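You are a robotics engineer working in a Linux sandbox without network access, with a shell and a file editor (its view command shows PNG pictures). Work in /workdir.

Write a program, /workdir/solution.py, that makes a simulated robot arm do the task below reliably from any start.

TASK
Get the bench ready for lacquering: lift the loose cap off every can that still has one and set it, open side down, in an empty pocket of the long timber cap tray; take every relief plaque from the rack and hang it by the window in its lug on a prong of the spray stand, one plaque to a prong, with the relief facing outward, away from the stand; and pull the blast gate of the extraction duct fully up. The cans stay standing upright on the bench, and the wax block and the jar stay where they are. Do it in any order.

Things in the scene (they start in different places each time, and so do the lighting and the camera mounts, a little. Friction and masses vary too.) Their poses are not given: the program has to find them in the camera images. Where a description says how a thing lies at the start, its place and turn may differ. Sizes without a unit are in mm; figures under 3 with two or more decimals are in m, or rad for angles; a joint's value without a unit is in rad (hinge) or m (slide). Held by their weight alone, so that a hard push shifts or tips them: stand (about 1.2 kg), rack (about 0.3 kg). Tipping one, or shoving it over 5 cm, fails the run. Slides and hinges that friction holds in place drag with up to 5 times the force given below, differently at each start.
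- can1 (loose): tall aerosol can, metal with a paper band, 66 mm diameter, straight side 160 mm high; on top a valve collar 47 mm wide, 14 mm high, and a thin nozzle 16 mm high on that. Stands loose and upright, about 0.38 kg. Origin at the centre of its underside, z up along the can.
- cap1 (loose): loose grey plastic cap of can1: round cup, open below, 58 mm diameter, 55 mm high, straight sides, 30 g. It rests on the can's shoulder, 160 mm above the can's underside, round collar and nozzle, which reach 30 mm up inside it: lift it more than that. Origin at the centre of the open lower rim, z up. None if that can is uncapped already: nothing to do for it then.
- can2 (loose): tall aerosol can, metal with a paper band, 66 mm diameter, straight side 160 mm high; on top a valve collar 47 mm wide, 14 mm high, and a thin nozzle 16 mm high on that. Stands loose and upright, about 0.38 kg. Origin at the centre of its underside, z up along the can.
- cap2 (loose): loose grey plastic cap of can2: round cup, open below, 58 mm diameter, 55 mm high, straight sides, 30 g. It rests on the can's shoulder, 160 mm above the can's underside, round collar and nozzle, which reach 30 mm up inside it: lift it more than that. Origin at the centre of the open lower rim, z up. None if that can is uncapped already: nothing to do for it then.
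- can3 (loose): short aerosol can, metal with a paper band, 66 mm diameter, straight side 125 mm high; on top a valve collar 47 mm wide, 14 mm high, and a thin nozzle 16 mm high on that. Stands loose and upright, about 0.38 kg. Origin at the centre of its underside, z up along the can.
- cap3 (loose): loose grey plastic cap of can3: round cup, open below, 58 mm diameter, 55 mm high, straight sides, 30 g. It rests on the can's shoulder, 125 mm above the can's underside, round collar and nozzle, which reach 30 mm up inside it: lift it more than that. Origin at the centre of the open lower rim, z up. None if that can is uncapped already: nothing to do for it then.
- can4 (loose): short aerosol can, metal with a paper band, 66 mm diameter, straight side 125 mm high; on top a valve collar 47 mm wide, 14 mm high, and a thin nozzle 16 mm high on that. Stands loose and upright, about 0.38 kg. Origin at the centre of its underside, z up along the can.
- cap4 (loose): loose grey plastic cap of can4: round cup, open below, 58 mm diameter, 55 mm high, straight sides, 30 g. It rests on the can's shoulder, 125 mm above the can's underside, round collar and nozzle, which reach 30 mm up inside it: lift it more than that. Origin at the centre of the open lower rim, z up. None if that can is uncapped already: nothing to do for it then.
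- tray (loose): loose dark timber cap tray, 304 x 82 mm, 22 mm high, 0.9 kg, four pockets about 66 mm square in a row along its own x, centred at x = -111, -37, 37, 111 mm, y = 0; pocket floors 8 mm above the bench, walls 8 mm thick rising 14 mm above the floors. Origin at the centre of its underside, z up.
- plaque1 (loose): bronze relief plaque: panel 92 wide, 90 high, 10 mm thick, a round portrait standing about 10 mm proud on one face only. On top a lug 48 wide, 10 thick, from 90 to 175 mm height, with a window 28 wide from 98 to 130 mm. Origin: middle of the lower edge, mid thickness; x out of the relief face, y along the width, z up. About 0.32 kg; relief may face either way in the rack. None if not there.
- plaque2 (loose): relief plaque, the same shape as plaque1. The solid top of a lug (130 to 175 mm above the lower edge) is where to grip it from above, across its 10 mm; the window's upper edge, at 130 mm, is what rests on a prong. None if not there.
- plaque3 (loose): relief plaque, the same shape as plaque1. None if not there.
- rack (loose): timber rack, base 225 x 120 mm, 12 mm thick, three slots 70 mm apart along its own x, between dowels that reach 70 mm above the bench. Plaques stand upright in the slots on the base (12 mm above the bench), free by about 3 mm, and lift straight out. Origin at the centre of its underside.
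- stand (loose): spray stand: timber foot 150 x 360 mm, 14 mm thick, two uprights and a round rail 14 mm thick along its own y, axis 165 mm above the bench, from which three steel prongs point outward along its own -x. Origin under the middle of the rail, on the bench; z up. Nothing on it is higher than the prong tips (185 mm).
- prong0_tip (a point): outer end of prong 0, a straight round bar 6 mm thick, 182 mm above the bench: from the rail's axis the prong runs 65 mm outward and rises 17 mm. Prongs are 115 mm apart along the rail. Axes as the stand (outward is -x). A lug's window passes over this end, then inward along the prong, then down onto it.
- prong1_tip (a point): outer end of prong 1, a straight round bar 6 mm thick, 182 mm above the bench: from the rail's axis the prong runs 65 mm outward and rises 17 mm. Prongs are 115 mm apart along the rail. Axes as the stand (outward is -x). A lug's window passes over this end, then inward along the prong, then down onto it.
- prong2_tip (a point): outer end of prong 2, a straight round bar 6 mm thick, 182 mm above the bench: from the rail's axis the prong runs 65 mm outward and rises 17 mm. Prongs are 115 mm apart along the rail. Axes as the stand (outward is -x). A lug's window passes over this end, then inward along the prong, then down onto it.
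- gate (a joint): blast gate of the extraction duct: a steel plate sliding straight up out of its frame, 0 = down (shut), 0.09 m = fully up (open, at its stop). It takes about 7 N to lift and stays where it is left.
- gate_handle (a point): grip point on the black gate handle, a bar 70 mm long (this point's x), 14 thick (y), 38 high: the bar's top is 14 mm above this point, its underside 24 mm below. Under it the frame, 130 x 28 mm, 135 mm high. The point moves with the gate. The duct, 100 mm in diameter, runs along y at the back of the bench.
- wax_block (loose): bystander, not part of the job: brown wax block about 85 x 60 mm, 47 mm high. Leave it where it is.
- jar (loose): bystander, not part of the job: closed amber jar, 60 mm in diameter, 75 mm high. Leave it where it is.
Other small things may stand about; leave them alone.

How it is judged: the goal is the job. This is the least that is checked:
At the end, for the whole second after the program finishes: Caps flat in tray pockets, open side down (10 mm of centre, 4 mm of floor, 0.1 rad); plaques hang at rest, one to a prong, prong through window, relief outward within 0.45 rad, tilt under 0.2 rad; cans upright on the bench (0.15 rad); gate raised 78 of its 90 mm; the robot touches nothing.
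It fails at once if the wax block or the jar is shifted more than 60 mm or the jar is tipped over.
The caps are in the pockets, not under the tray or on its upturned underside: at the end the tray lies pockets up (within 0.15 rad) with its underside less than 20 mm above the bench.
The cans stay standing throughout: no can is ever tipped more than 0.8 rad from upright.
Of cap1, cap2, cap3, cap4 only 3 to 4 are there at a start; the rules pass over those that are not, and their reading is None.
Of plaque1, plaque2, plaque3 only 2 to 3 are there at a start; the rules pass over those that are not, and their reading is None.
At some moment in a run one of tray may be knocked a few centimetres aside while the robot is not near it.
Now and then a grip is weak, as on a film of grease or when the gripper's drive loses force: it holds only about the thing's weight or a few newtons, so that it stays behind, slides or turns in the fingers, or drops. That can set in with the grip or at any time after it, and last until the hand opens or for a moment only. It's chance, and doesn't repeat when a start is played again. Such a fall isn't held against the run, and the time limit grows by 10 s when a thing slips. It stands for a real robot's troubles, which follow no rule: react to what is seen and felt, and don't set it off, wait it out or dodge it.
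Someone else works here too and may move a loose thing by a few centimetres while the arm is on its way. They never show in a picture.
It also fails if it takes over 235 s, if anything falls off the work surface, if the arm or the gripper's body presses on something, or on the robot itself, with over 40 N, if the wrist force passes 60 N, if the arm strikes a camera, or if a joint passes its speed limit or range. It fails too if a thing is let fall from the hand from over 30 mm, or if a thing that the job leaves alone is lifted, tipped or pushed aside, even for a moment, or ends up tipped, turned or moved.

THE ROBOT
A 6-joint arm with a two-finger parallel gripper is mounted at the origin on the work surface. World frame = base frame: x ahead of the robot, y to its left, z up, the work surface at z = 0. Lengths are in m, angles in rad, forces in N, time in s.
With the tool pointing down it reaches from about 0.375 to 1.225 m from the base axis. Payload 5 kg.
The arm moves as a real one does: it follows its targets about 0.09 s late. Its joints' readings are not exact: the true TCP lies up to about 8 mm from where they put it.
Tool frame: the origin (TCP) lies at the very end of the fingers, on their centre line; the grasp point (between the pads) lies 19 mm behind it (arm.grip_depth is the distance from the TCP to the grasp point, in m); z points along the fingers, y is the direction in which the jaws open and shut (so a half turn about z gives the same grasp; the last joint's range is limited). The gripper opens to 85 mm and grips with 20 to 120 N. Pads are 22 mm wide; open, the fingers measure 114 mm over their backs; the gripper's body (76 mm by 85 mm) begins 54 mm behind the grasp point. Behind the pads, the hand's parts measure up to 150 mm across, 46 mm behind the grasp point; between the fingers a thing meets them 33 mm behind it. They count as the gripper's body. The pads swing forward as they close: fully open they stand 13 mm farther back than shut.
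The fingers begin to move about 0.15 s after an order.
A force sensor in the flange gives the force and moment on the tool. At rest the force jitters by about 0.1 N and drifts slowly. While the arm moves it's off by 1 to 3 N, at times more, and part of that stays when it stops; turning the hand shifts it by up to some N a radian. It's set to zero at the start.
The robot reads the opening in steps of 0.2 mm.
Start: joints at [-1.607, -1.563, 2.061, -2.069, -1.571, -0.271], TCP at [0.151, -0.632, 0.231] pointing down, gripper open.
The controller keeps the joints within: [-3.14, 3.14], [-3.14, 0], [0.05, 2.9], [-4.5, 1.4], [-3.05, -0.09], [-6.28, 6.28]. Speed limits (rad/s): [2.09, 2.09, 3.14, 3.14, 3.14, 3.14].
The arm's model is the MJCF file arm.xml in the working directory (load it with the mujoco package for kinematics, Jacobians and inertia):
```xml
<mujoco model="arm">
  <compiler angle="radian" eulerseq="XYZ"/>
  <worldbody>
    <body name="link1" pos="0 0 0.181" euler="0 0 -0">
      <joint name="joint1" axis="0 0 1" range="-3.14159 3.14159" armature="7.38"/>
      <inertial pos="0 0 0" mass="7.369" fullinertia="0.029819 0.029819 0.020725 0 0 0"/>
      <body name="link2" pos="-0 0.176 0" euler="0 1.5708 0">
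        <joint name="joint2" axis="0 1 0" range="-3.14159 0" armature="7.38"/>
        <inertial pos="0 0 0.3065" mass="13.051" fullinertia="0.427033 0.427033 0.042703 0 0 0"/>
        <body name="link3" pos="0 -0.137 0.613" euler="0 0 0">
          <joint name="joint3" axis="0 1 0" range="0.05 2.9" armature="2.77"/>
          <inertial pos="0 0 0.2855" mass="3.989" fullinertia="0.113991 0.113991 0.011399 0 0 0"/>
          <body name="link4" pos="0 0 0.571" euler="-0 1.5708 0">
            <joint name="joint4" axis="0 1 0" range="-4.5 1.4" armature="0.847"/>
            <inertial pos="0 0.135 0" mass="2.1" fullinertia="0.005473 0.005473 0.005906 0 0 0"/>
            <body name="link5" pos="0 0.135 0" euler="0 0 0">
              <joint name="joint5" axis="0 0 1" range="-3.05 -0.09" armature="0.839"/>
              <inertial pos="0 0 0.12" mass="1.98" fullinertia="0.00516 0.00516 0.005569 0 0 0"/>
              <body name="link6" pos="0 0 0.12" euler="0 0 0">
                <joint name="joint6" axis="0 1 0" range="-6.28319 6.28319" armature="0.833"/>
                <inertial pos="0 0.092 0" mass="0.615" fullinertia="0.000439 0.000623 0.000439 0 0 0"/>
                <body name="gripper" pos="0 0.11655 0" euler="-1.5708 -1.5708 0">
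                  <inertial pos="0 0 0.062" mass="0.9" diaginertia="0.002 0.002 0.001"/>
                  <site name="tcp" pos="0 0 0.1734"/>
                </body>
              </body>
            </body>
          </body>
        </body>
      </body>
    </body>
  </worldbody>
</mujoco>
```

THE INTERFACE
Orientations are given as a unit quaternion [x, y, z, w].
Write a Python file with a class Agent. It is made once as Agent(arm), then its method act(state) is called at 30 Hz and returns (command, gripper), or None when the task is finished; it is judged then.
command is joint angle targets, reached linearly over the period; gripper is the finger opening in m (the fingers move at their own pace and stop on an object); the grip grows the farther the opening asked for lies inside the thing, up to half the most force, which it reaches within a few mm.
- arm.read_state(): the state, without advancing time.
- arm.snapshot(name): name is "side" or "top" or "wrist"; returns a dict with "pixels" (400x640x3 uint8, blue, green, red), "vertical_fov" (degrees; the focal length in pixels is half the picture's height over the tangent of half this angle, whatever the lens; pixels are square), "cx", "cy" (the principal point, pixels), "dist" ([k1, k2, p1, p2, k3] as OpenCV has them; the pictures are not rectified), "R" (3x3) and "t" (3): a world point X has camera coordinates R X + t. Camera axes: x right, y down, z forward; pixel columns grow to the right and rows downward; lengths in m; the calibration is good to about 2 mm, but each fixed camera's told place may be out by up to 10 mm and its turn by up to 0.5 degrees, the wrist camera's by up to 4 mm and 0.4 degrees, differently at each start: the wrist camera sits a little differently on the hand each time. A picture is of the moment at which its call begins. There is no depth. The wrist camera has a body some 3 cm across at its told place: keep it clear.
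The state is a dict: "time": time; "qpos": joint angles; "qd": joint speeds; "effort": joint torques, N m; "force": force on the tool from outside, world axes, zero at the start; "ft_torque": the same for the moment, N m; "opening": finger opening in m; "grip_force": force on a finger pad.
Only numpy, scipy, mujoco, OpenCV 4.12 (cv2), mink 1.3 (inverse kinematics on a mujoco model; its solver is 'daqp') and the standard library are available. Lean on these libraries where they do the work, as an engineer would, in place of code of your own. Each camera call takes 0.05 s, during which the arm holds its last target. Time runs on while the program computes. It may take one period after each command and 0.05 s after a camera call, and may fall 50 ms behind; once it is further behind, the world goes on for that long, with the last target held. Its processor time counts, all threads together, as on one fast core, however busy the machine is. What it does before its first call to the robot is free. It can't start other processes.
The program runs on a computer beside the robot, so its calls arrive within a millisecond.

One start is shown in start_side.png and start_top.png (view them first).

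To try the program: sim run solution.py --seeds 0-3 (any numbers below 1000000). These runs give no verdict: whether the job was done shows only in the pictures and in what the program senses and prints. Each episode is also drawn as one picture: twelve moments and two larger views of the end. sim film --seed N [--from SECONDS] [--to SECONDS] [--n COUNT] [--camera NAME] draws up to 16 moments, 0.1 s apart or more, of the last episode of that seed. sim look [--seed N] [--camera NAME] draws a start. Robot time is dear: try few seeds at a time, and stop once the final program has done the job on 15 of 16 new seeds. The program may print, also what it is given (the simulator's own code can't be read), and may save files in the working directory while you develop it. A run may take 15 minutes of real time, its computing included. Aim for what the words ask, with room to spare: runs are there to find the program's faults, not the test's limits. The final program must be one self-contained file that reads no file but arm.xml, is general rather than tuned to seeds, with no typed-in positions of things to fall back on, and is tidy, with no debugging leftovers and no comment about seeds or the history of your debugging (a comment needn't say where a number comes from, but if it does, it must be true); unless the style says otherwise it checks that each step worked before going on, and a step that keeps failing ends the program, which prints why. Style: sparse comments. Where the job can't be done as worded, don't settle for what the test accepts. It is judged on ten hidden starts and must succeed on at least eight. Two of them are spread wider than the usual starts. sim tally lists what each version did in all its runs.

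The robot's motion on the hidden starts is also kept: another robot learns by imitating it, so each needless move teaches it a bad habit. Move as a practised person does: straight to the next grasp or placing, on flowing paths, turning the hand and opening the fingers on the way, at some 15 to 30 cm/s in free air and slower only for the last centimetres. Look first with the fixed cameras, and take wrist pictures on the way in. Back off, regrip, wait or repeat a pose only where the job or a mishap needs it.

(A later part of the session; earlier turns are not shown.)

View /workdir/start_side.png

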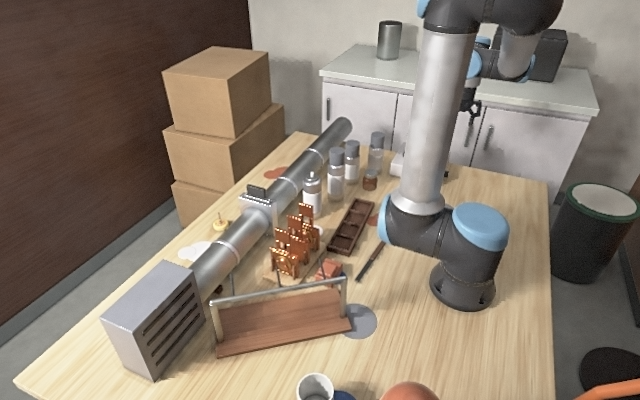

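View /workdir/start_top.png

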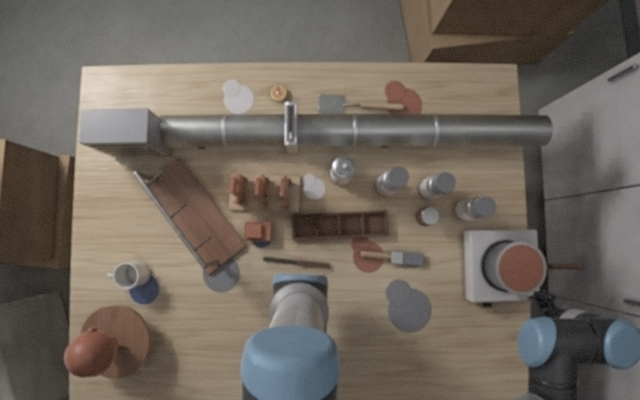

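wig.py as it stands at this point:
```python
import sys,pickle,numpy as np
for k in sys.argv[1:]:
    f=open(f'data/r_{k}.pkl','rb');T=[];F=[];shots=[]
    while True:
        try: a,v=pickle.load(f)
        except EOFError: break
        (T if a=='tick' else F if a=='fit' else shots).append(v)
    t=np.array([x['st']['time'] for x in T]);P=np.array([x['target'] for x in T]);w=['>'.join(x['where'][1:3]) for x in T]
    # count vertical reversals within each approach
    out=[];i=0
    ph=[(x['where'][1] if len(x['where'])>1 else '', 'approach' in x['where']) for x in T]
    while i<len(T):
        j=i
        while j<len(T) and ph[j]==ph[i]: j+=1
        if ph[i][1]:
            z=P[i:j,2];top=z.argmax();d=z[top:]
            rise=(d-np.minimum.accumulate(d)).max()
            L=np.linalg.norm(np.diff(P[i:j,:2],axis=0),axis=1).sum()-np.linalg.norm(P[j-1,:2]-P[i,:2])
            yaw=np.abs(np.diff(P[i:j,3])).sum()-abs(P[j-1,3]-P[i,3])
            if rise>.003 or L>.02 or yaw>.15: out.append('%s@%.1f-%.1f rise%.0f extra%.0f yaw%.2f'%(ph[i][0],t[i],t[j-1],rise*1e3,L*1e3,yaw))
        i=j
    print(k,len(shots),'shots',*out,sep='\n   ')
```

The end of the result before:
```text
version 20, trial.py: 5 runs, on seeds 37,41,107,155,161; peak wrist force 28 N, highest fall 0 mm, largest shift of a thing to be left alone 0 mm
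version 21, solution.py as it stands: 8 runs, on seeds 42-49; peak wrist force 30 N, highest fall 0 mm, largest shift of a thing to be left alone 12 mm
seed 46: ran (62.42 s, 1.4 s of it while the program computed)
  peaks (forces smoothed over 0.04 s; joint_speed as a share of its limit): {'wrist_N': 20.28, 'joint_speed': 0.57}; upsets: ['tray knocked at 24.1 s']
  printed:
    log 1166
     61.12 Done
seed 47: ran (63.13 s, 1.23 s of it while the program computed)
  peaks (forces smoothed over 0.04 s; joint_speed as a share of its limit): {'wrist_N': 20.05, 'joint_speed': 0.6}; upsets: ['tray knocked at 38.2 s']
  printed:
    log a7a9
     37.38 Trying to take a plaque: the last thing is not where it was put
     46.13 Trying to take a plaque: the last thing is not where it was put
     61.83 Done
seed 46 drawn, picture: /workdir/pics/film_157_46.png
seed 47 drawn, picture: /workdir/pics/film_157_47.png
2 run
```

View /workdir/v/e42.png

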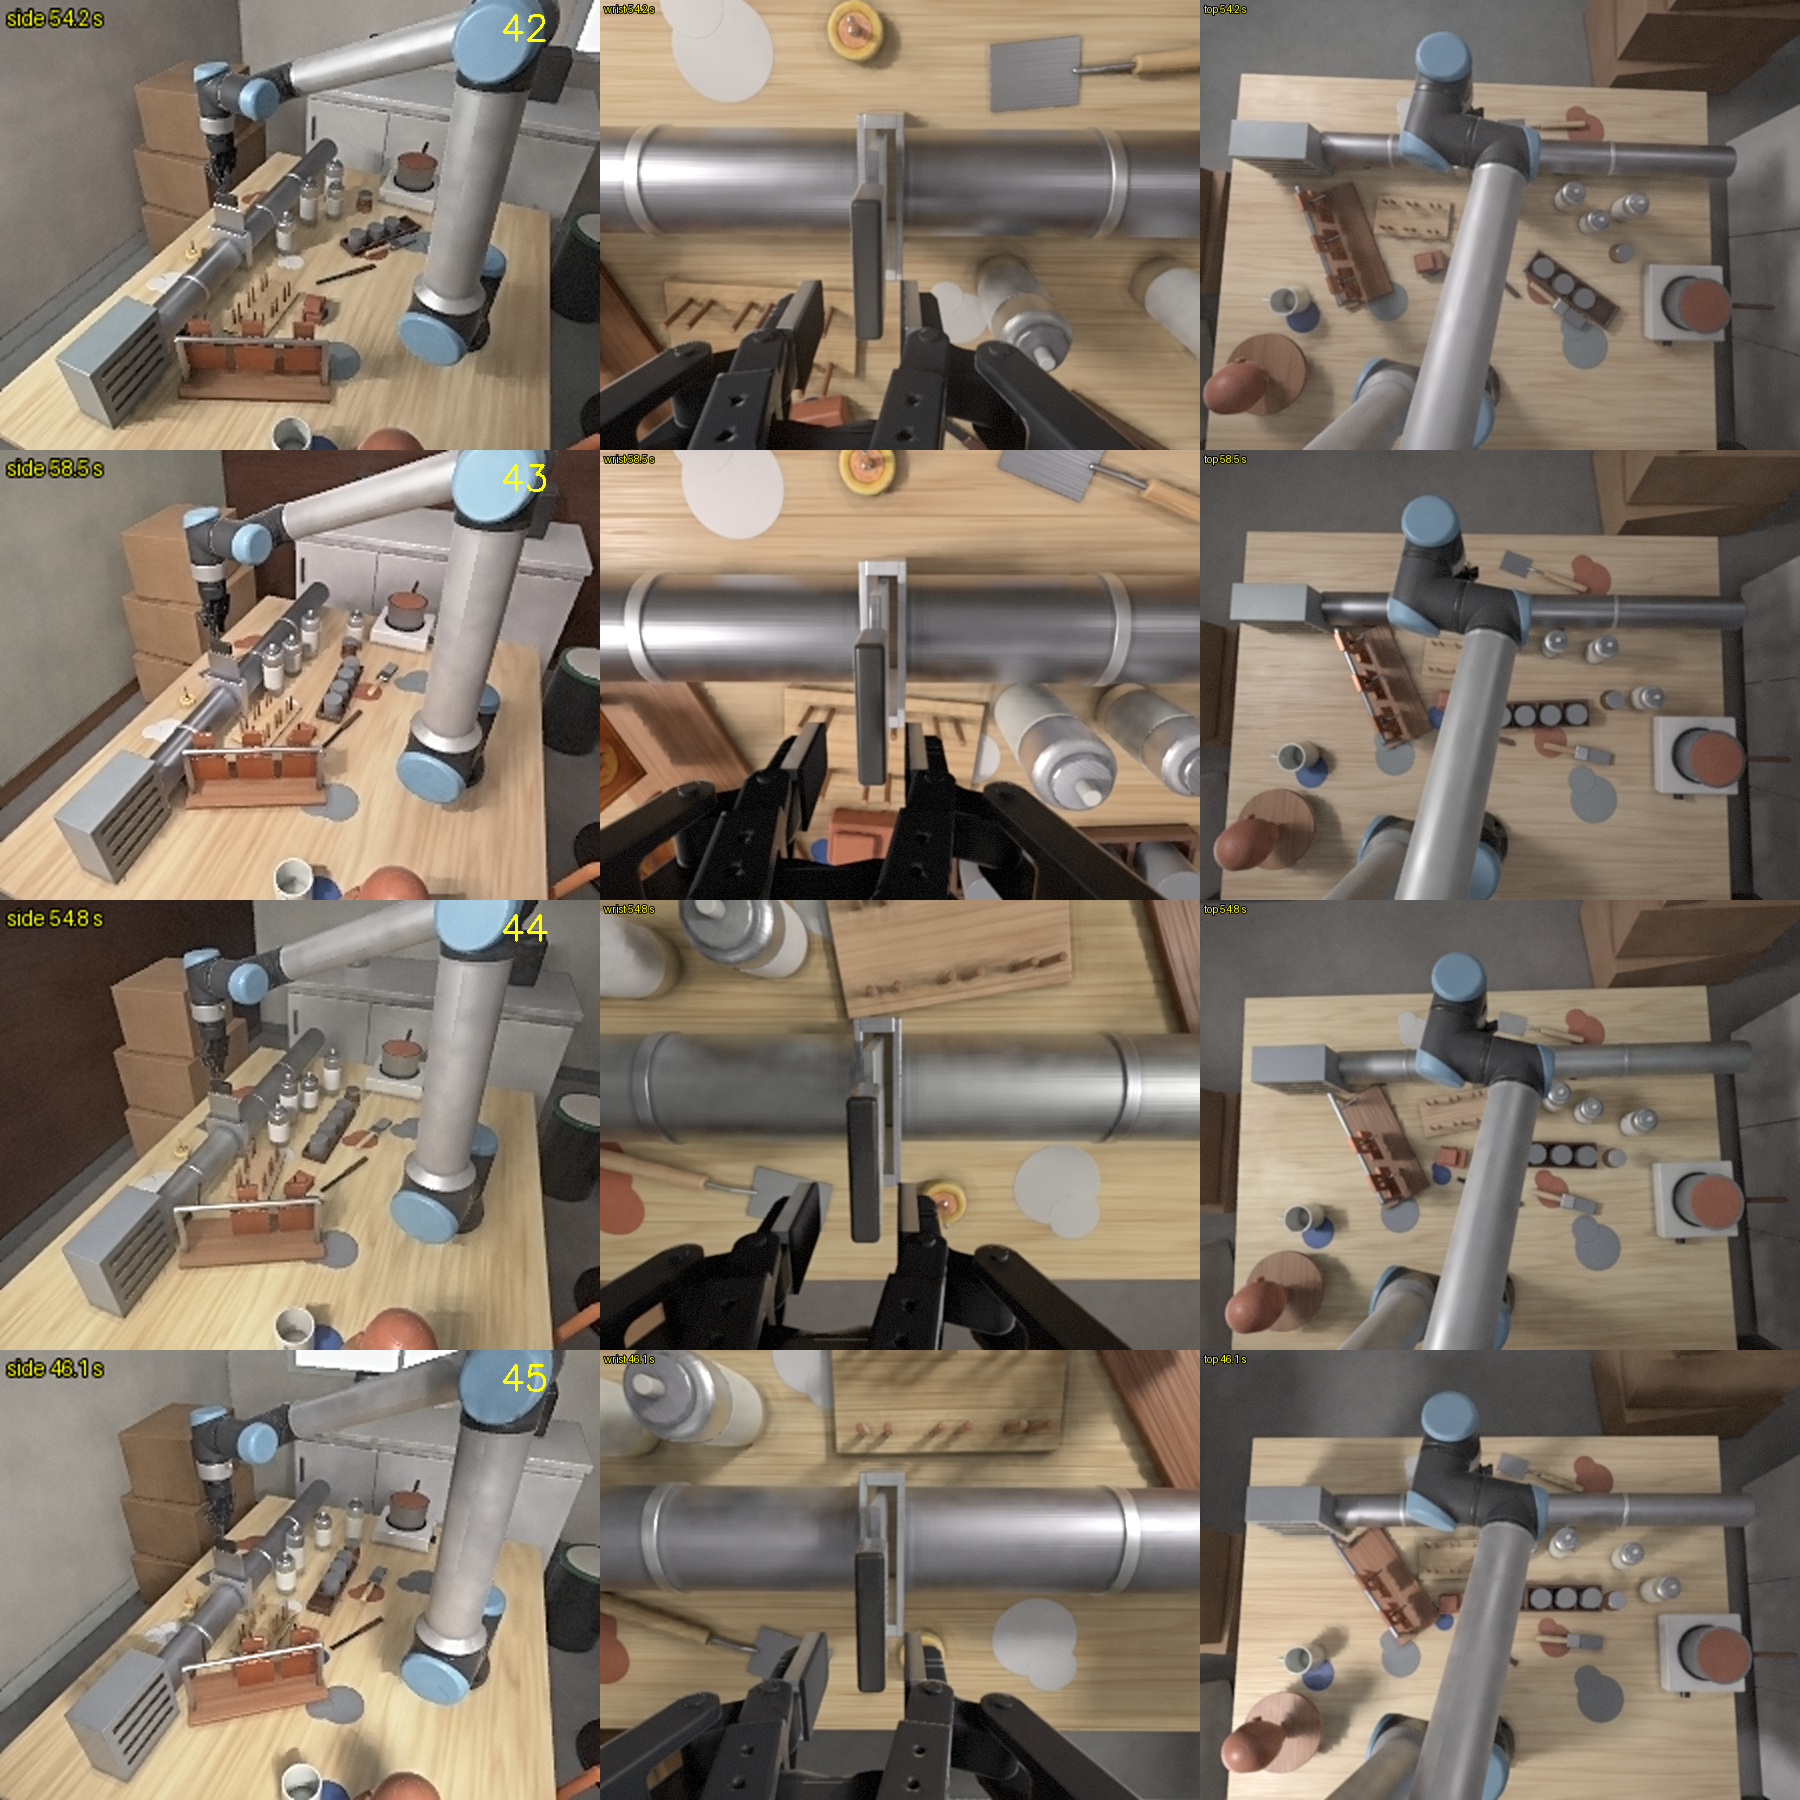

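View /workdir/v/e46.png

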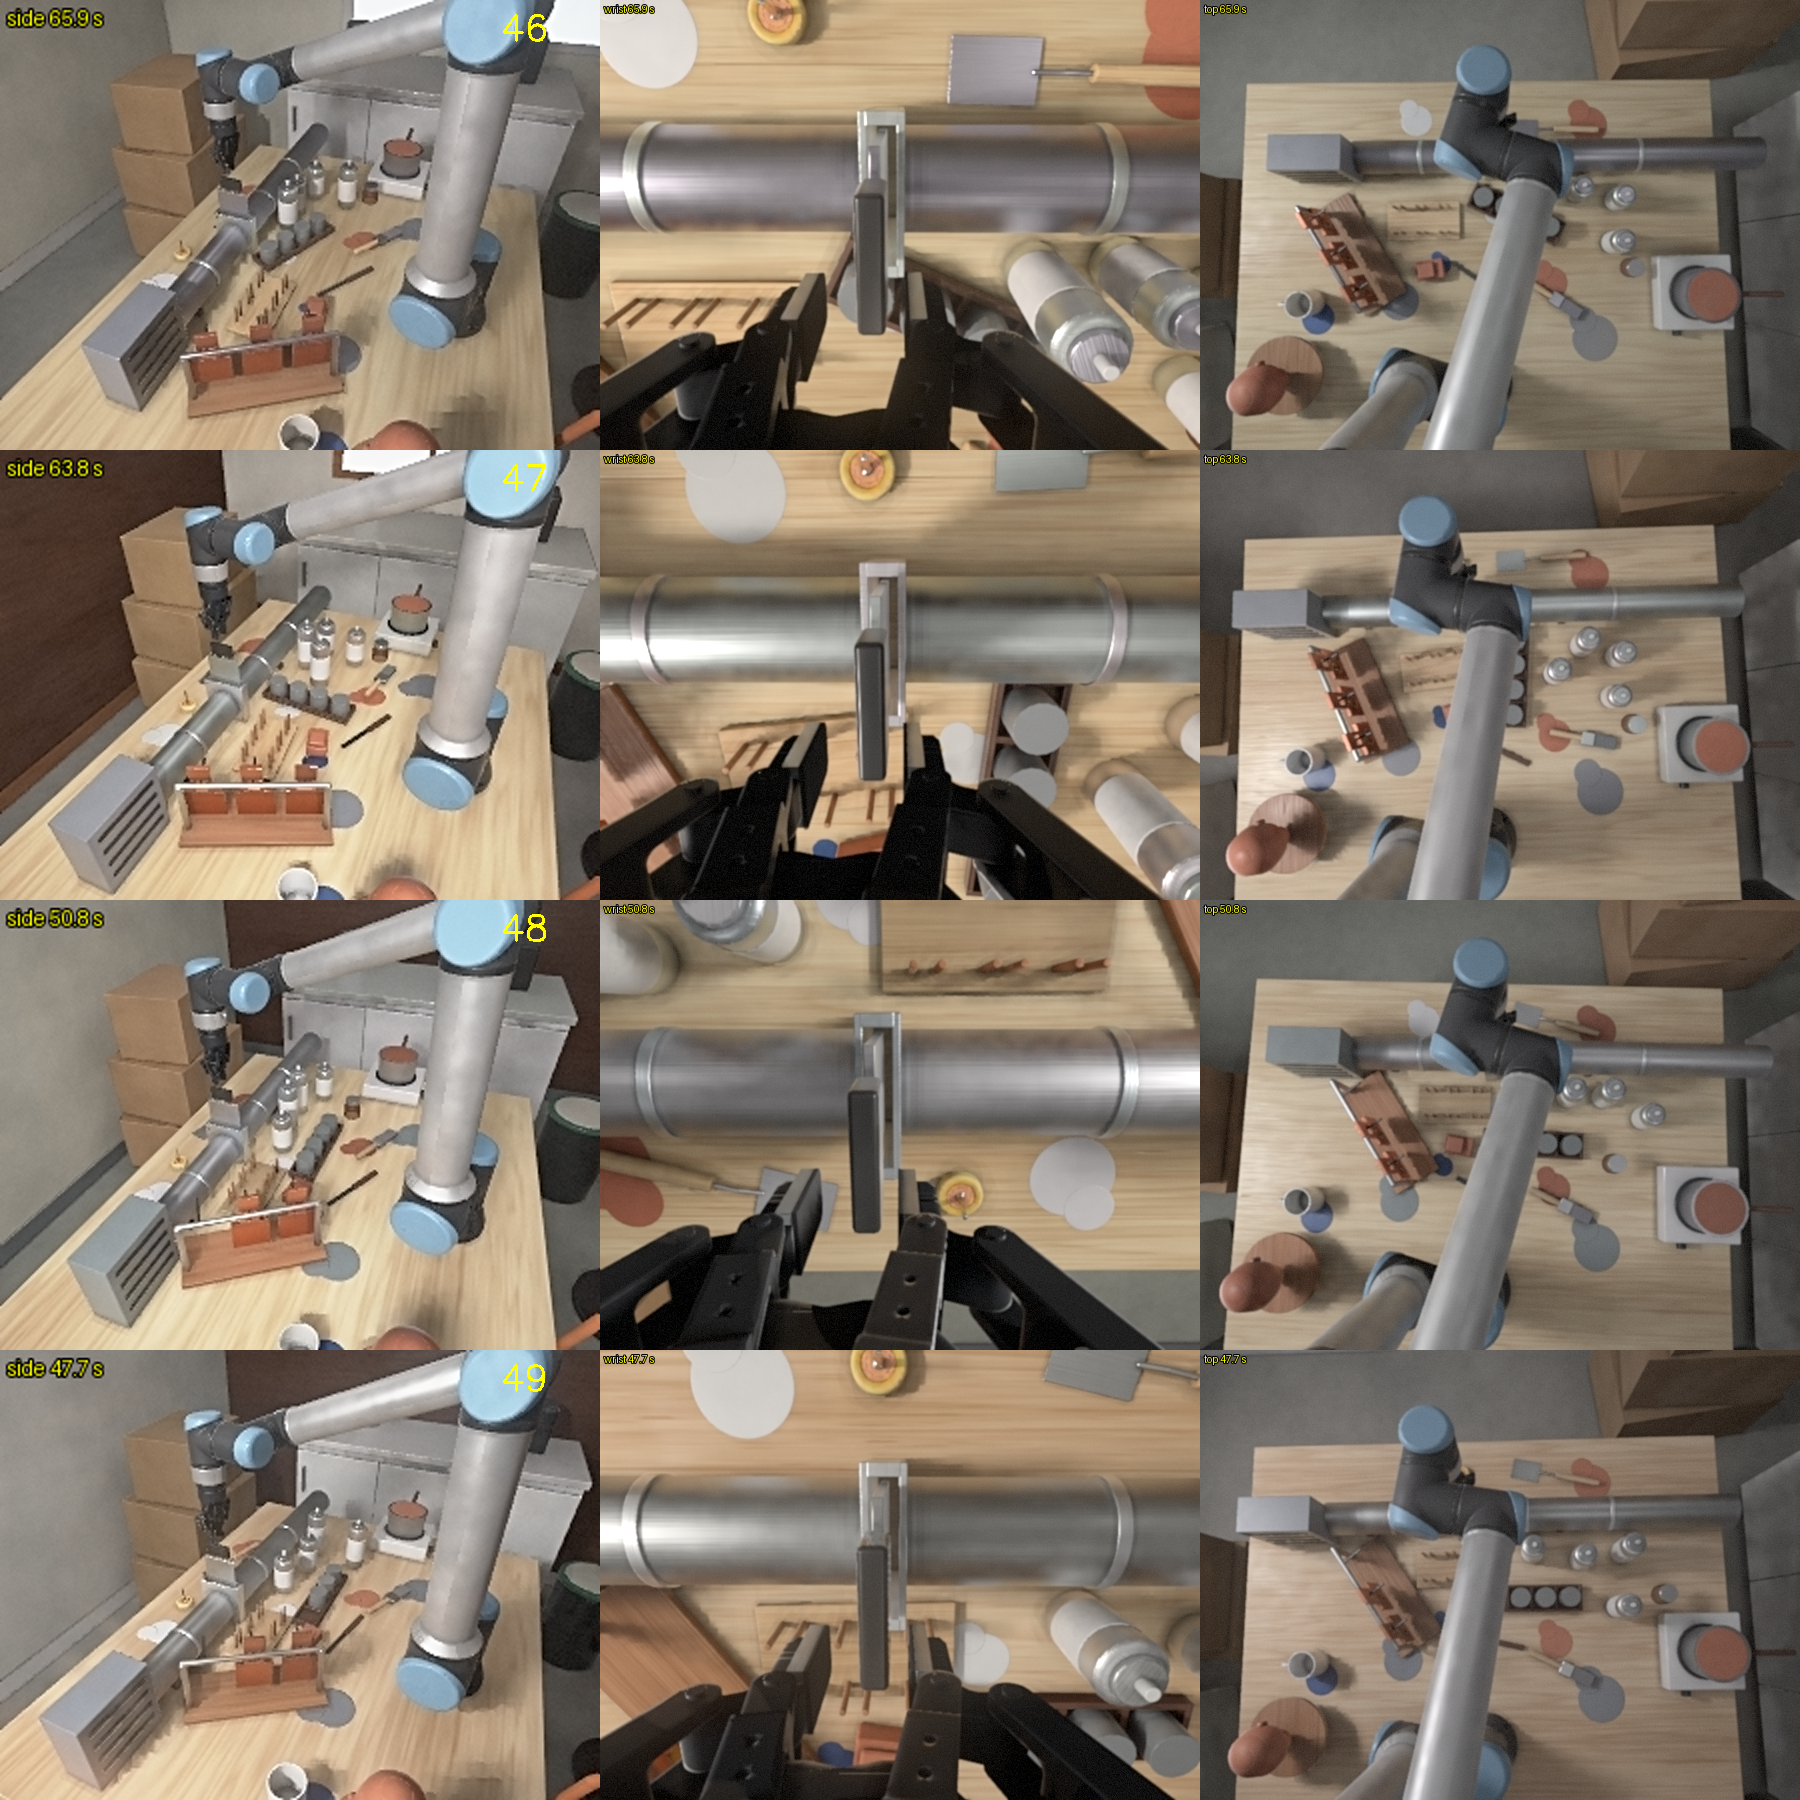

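```bash
cd /workdir && python wig.py 1166 a7a9; python show.py a7a9 f 36.9 39.5; python show.py a7a9 f 45.7 48; python show.py a7a9 i 36.9 39.5; cp v/a.png v/b.png; python show.py 1166 f 24 34 | grep -v held; python show.py 1166 i 24 34
```

View /workdir/v/b.png

View /workdir/v/a.png

```text
1166
   57
   shots
   place_cap@25.7-29.8 rise85 extra79 yaw0.00
a7a9
   60
   shots
   place_cap@4.8-7.9 rise0 extra25 yaw0.00
38 t=37.27 [425. 368. 233.] 0.41
     PLAQUE 8 [422.8 372.2  47.6] -1.163 q0.27 d [ 0.8 -0.  -0. ] 
39 t=38.08 [491. 316. 328.] 0.33
     PLAQUE 8 [424.5 371.   46.6] -1.143 q0.45 d [ 2.5 -1.2  0. ] [-0.01  0.02]
     PLAQUE 8 [423.2 369.1  46.6] -1.077 q0.40 d [-1.7 -1.1  0. ] 
     PLAQUE 8 [424.6 368.3  45.7] -1.162 q0.84 d [-2.5  2.4 -0.4] [-0.04  0.06]
40 t=38.23 [492. 316. 330.] 0.33
     PLAQUE 8 [425.1 367.   45.7] -1.161 q0.65 d [ 0.4 -1.3  0.1] [-0.04  0.06]
41 t=38.75 [499. 269. 310.] 0.29
     PLAQUE 9 [518.9 130.6  16.5] 1.730 q0.54 d [ 1.7 -0.7 -0. ] 
     PLAQUE 9 [518.5 127.8  16.5] 1.696 q0.52 d [ 0.8 -0.6 -0.1] [-0.    0.01]
     PLAQUE 9 [516.1 136.8  16.7] 1.674 q0.44 d [-0.1 -0.5 -0.1] [ 0.01 -0.09]
     PLAQUE 9 [518.9 114.5  16.8] 1.677 q0.49 d [-0.8 -1.   0.1] [-0.01  0.08]
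     PLAQUE 9 [516.9 132.2  16.5] 1.679 q0.44 d [-0.  -0.6 -0.1] [ 0.01 -0.04]
     PLAQUE 9 [518.6 121.2  16.5] 1.681 q0.54 d [-0.1 -0.7  0. ] [-0.01  0.05]
42 t=39.47 [517. 128. 240.] 0.11
     PLAQUE 9 [518.7 123.3  16.4] 1.687 q0.47 d [ 0.1  2.1 -0.1] [-0.01  0.04]
     PLAQUE 9 [518.  128.3  16.5] 1.669 q0.67 d [ 0.2 -0.8 -0. ] [-0.    0.01]
47 t=46.02 [318. 324. 232.] -2.73
     PLAQUE 9 [316.8 328.9  46.7] -1.161 q0.30 d [-1.3 -0.8  0. ] 
48 t=46.87 [320. 221. 328.] -2.80
     PLAQUE 9 [315.  323.   46.5] -1.158 q0.43 d [-1.3 -5.9 -0. ] [-0.    0.01]
     PLAQUE 9 [312.9 332.5  46.5] -1.023 q0.45 d [ 0.4 -0.1 -0. ] 
     PLAQUE 9 [318.1 323.4  46.6] -1.157 q0.69 d [-0.5  2.4 -0.3] [-0.03  0.06]
49 t=47.02 [318. 220. 330.] -2.80
     PLAQUE 9 [317.4 322.8  46.6] -1.158 q0.72 d [-0.7 -0.6  0. ] [-0.04  0.07]
25 t=24.32 [ 571. -198.  259.] -1.47
     CAN 1 [ 576.2 -203.3  163.5] 0.000 q0.64 d [-1.6  0.5  0.7] 
26 t=25.67 [ 576. -203.  183.] -1.47
27 t=25.95 [ 576. -203.  189.] -1.47
     TRAY 11 [ 442.3 -112.2    4.9] 1.098 q0.13 d [-1.8  1.4  0. ] 
     TRAY 11 [ 439.4 -120.1    4.9] 1.089 q0.14 d [-1.   0.6  0. ] 
     TRAY 11 [ 446.7 -105.9    4.9] 1.090 q0.15 d [-1.1  0.5  0. ] 
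     TRAY 11 [ 514.5 -115.3    4.9] 1.207 q0.35 d [-1.2  0.2  0. ] 
     TRAY 11 [ 510.6 -122.5    4.9] 1.216 q0.27 d [-2.2  0.5  0. ] 
     TRAY 11 [ 517.8 -109.     4.9] 1.198 q0.33 d [-0.8 -0.9  0. ] 
28 t=26.77 [532. -87. 184.] -1.47
     TRAY 11 [ 446.3 -110.3    4.9] 1.087 q0.14 d [ 0.5 -0.3 -0. ] 
     TRAY 11 [ 442.6 -117.2    4.9] 1.087 q0.15 d [ 0.5 -0.2  0. ] 
     TRAY 11 [ 449.8 -103.5    4.9] 1.087 q0.15 d [ 0.4 -0.6  0. ] 
     TRAY 11 [ 521.3 -114.     4.9] 1.200 q0.30 d [-0.4 -0.5  0. ] 
     TRAY 11 [ 518.4 -121.4    4.9] 1.200 q0.24 d [-0.4 -0.5  0. ] 
     TRAY 11 [ 524.3 -106.1    4.9] 1.201 q0.30 d [-0.4 -0.1  0. ] 
     TRAY 11 [ 493.7 -182.1    4.9] 1.189 q0.31 d [ 0.1 -0.  -0. ] 
     TRAY 11 [ 490.4 -191.4    4.9] 1.190 q0.35 d [-0.4 -1.9  0. ] 
     TRAY 11 [ 496.3 -175.1    4.9] 1.184 q0.31 d [-0.3 -0.5  0.1] 
29 t=27.22 [505. -17. 137.] -1.47
     TRAY 11 [ 443.2 -119.8    4.9] 1.124 q0.16 d [-0.2  0.1 -0. ] 
     TRAY 11 [ 439.6 -127.2    4.8] 1.123 q0.18 d [-0.4 -0.  -0. ] 
     TRAY 11 [ 446.7 -112.5    4.9] 1.123 q0.17 d [-0.1  0.2 -0. ] 
     TRAY 11 [ 514.3 -115.4    4.8] 0.986 q0.33 d [ 0.3  0.5 -0. ] 
     TRAY 11 [ 509.4 -122.7    4.8] 0.985 q0.27 d [-0.1 -0.2 -0. ] 
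     TRAY 11 [ 518.1 -109.5    4.9] 0.982 q0.24 d [-0.3 -0.2  0. ] 
     TRAY 11 [ 476.6 -170.3    4.9] 0.975 q0.30 d [ 0.1 -0.1 -0. ] 
     TRAY 11 [ 472.8 -176.7    4.9] 0.979 q0.30 d [0.8 0.1 0. ] 
     TRAY 11 [ 480.9 -164.     4.9] 0.976 q0.23 d [-0.1 -0.5  0. ] 
30 t=27.73 [504. -13.  95.] -1.47
     TRAY 11 [ 444.6 -116.3    4.9] 1.125 q0.18 d [-0.4 -0.   0. ] 
     TRAY 11 [ 441.2 -123.5    4.9] 1.125 q0.17 d [-0.5 -0.   0. ] 
     TRAY 11 [ 448.1 -109.2    4.9] 1.126 q0.16 d [-0.3 -0.2 -0. ] 
     TRAY 11 [ 507.9 -111.1    4.9] 0.981 q0.28 d [0.4 0.  0. ] 
     TRAY 11 [ 503.4 -117.8    5. ] 0.979 q0.25 d [ 0.3 -0.1  0.1] 
     TRAY 11 [ 512.4 -104.3    5. ] 0.979 q0.23 d [0.4 0.2 0.1] 
     TRAY 11 [ 460.6 -161.1    4.8] 0.966 q0.19 d [-0.2  0.  -0. ] 
     TRAY 11 [ 456.1 -167.4    4.8] 0.965 q0.18 d [-0.2  0.4 -0. ] 
     TRAY 11 [ 465.1 -154.8    4.8] 0.969 q0.17 d [-0.1 -0.2 -0.1] 
31 t=28.75 [504. -13. 174.] -1.47
     TRAY 11 [ 443.8 -119.4    4.9] 1.125 q0.17 d [0.4 0.5 0. ] 
     TRAY 11 [ 440.3 -126.8    4.9] 1.124 q0.18 d [0.3 0.4 0. ] 
     TRAY 11 [ 447.1 -112.7    4.9] 1.125 q0.18 d [ 0.3 -0.1  0. ] 
     TRAY 11 [ 518.5 -116.1    4.9] 1.124 q0.77 d [ 2.7 -0.8  0. ] 
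     TRAY 11 [ 488.1 -179.1    5. ] 1.122 q0.48 d [ 2.8 -0.5  0.1] 
     TRAY 11 [ 484.4 -186.8    5. ] 1.121 q0.36 d [ 2.9 -1.1  0.2] 
     TRAY 11 [ 491.7 -171.9    5. ] 1.123 q0.40 d [ 2.5 -0.3  0.1] 
32 t=29.63 [563. -16. 133.] -1.21
     TRAY 11 [ 518.4 -115.7    4.7] 1.126 q0.78 d [-0.1  0.4 -0.2] 
33 t=31.88 [566. -15.  77.] -1.20
     CAP 5 [566.1 -14.9  10.7] 0.000 q0.66 d [-0.1  0.6 -2.2] 
34 t=33.23 [499. 232. 231.] -0.00
     PLAQUE 8 [497.1 240.8  16.9] 1.555 q0.25 d [ 0.1  0.8 -0. ] [ 0.   -0.01]
     PLAQUE 8 [500.6 246.3  16.8] 1.570 q0.62 d [-1.4  1.3 -0. ] [-0.   -0.01]
     PLAQUE 8 [500.4 257.8  17.2] 1.489 q0.39 d [ 0.4 -0.2 -0. ] [ 0.   -0.09]
     PLAQUE 8 [502.  231.4  17.3] 1.577 q0.33 d [-0.  -0.7  0.1] [-0.   0.1]
     PLAQUE 8 [500.5 251.4  16.9] 1.525 q0.58 d [-1.5 -0.1 -0. ] [ 0.   -0.04]
     PLAQUE 8 [502.7 235.5  17.1] 1.573 q0.39 d [ 0.7 -1.   0. ] [0.   0.05]
```

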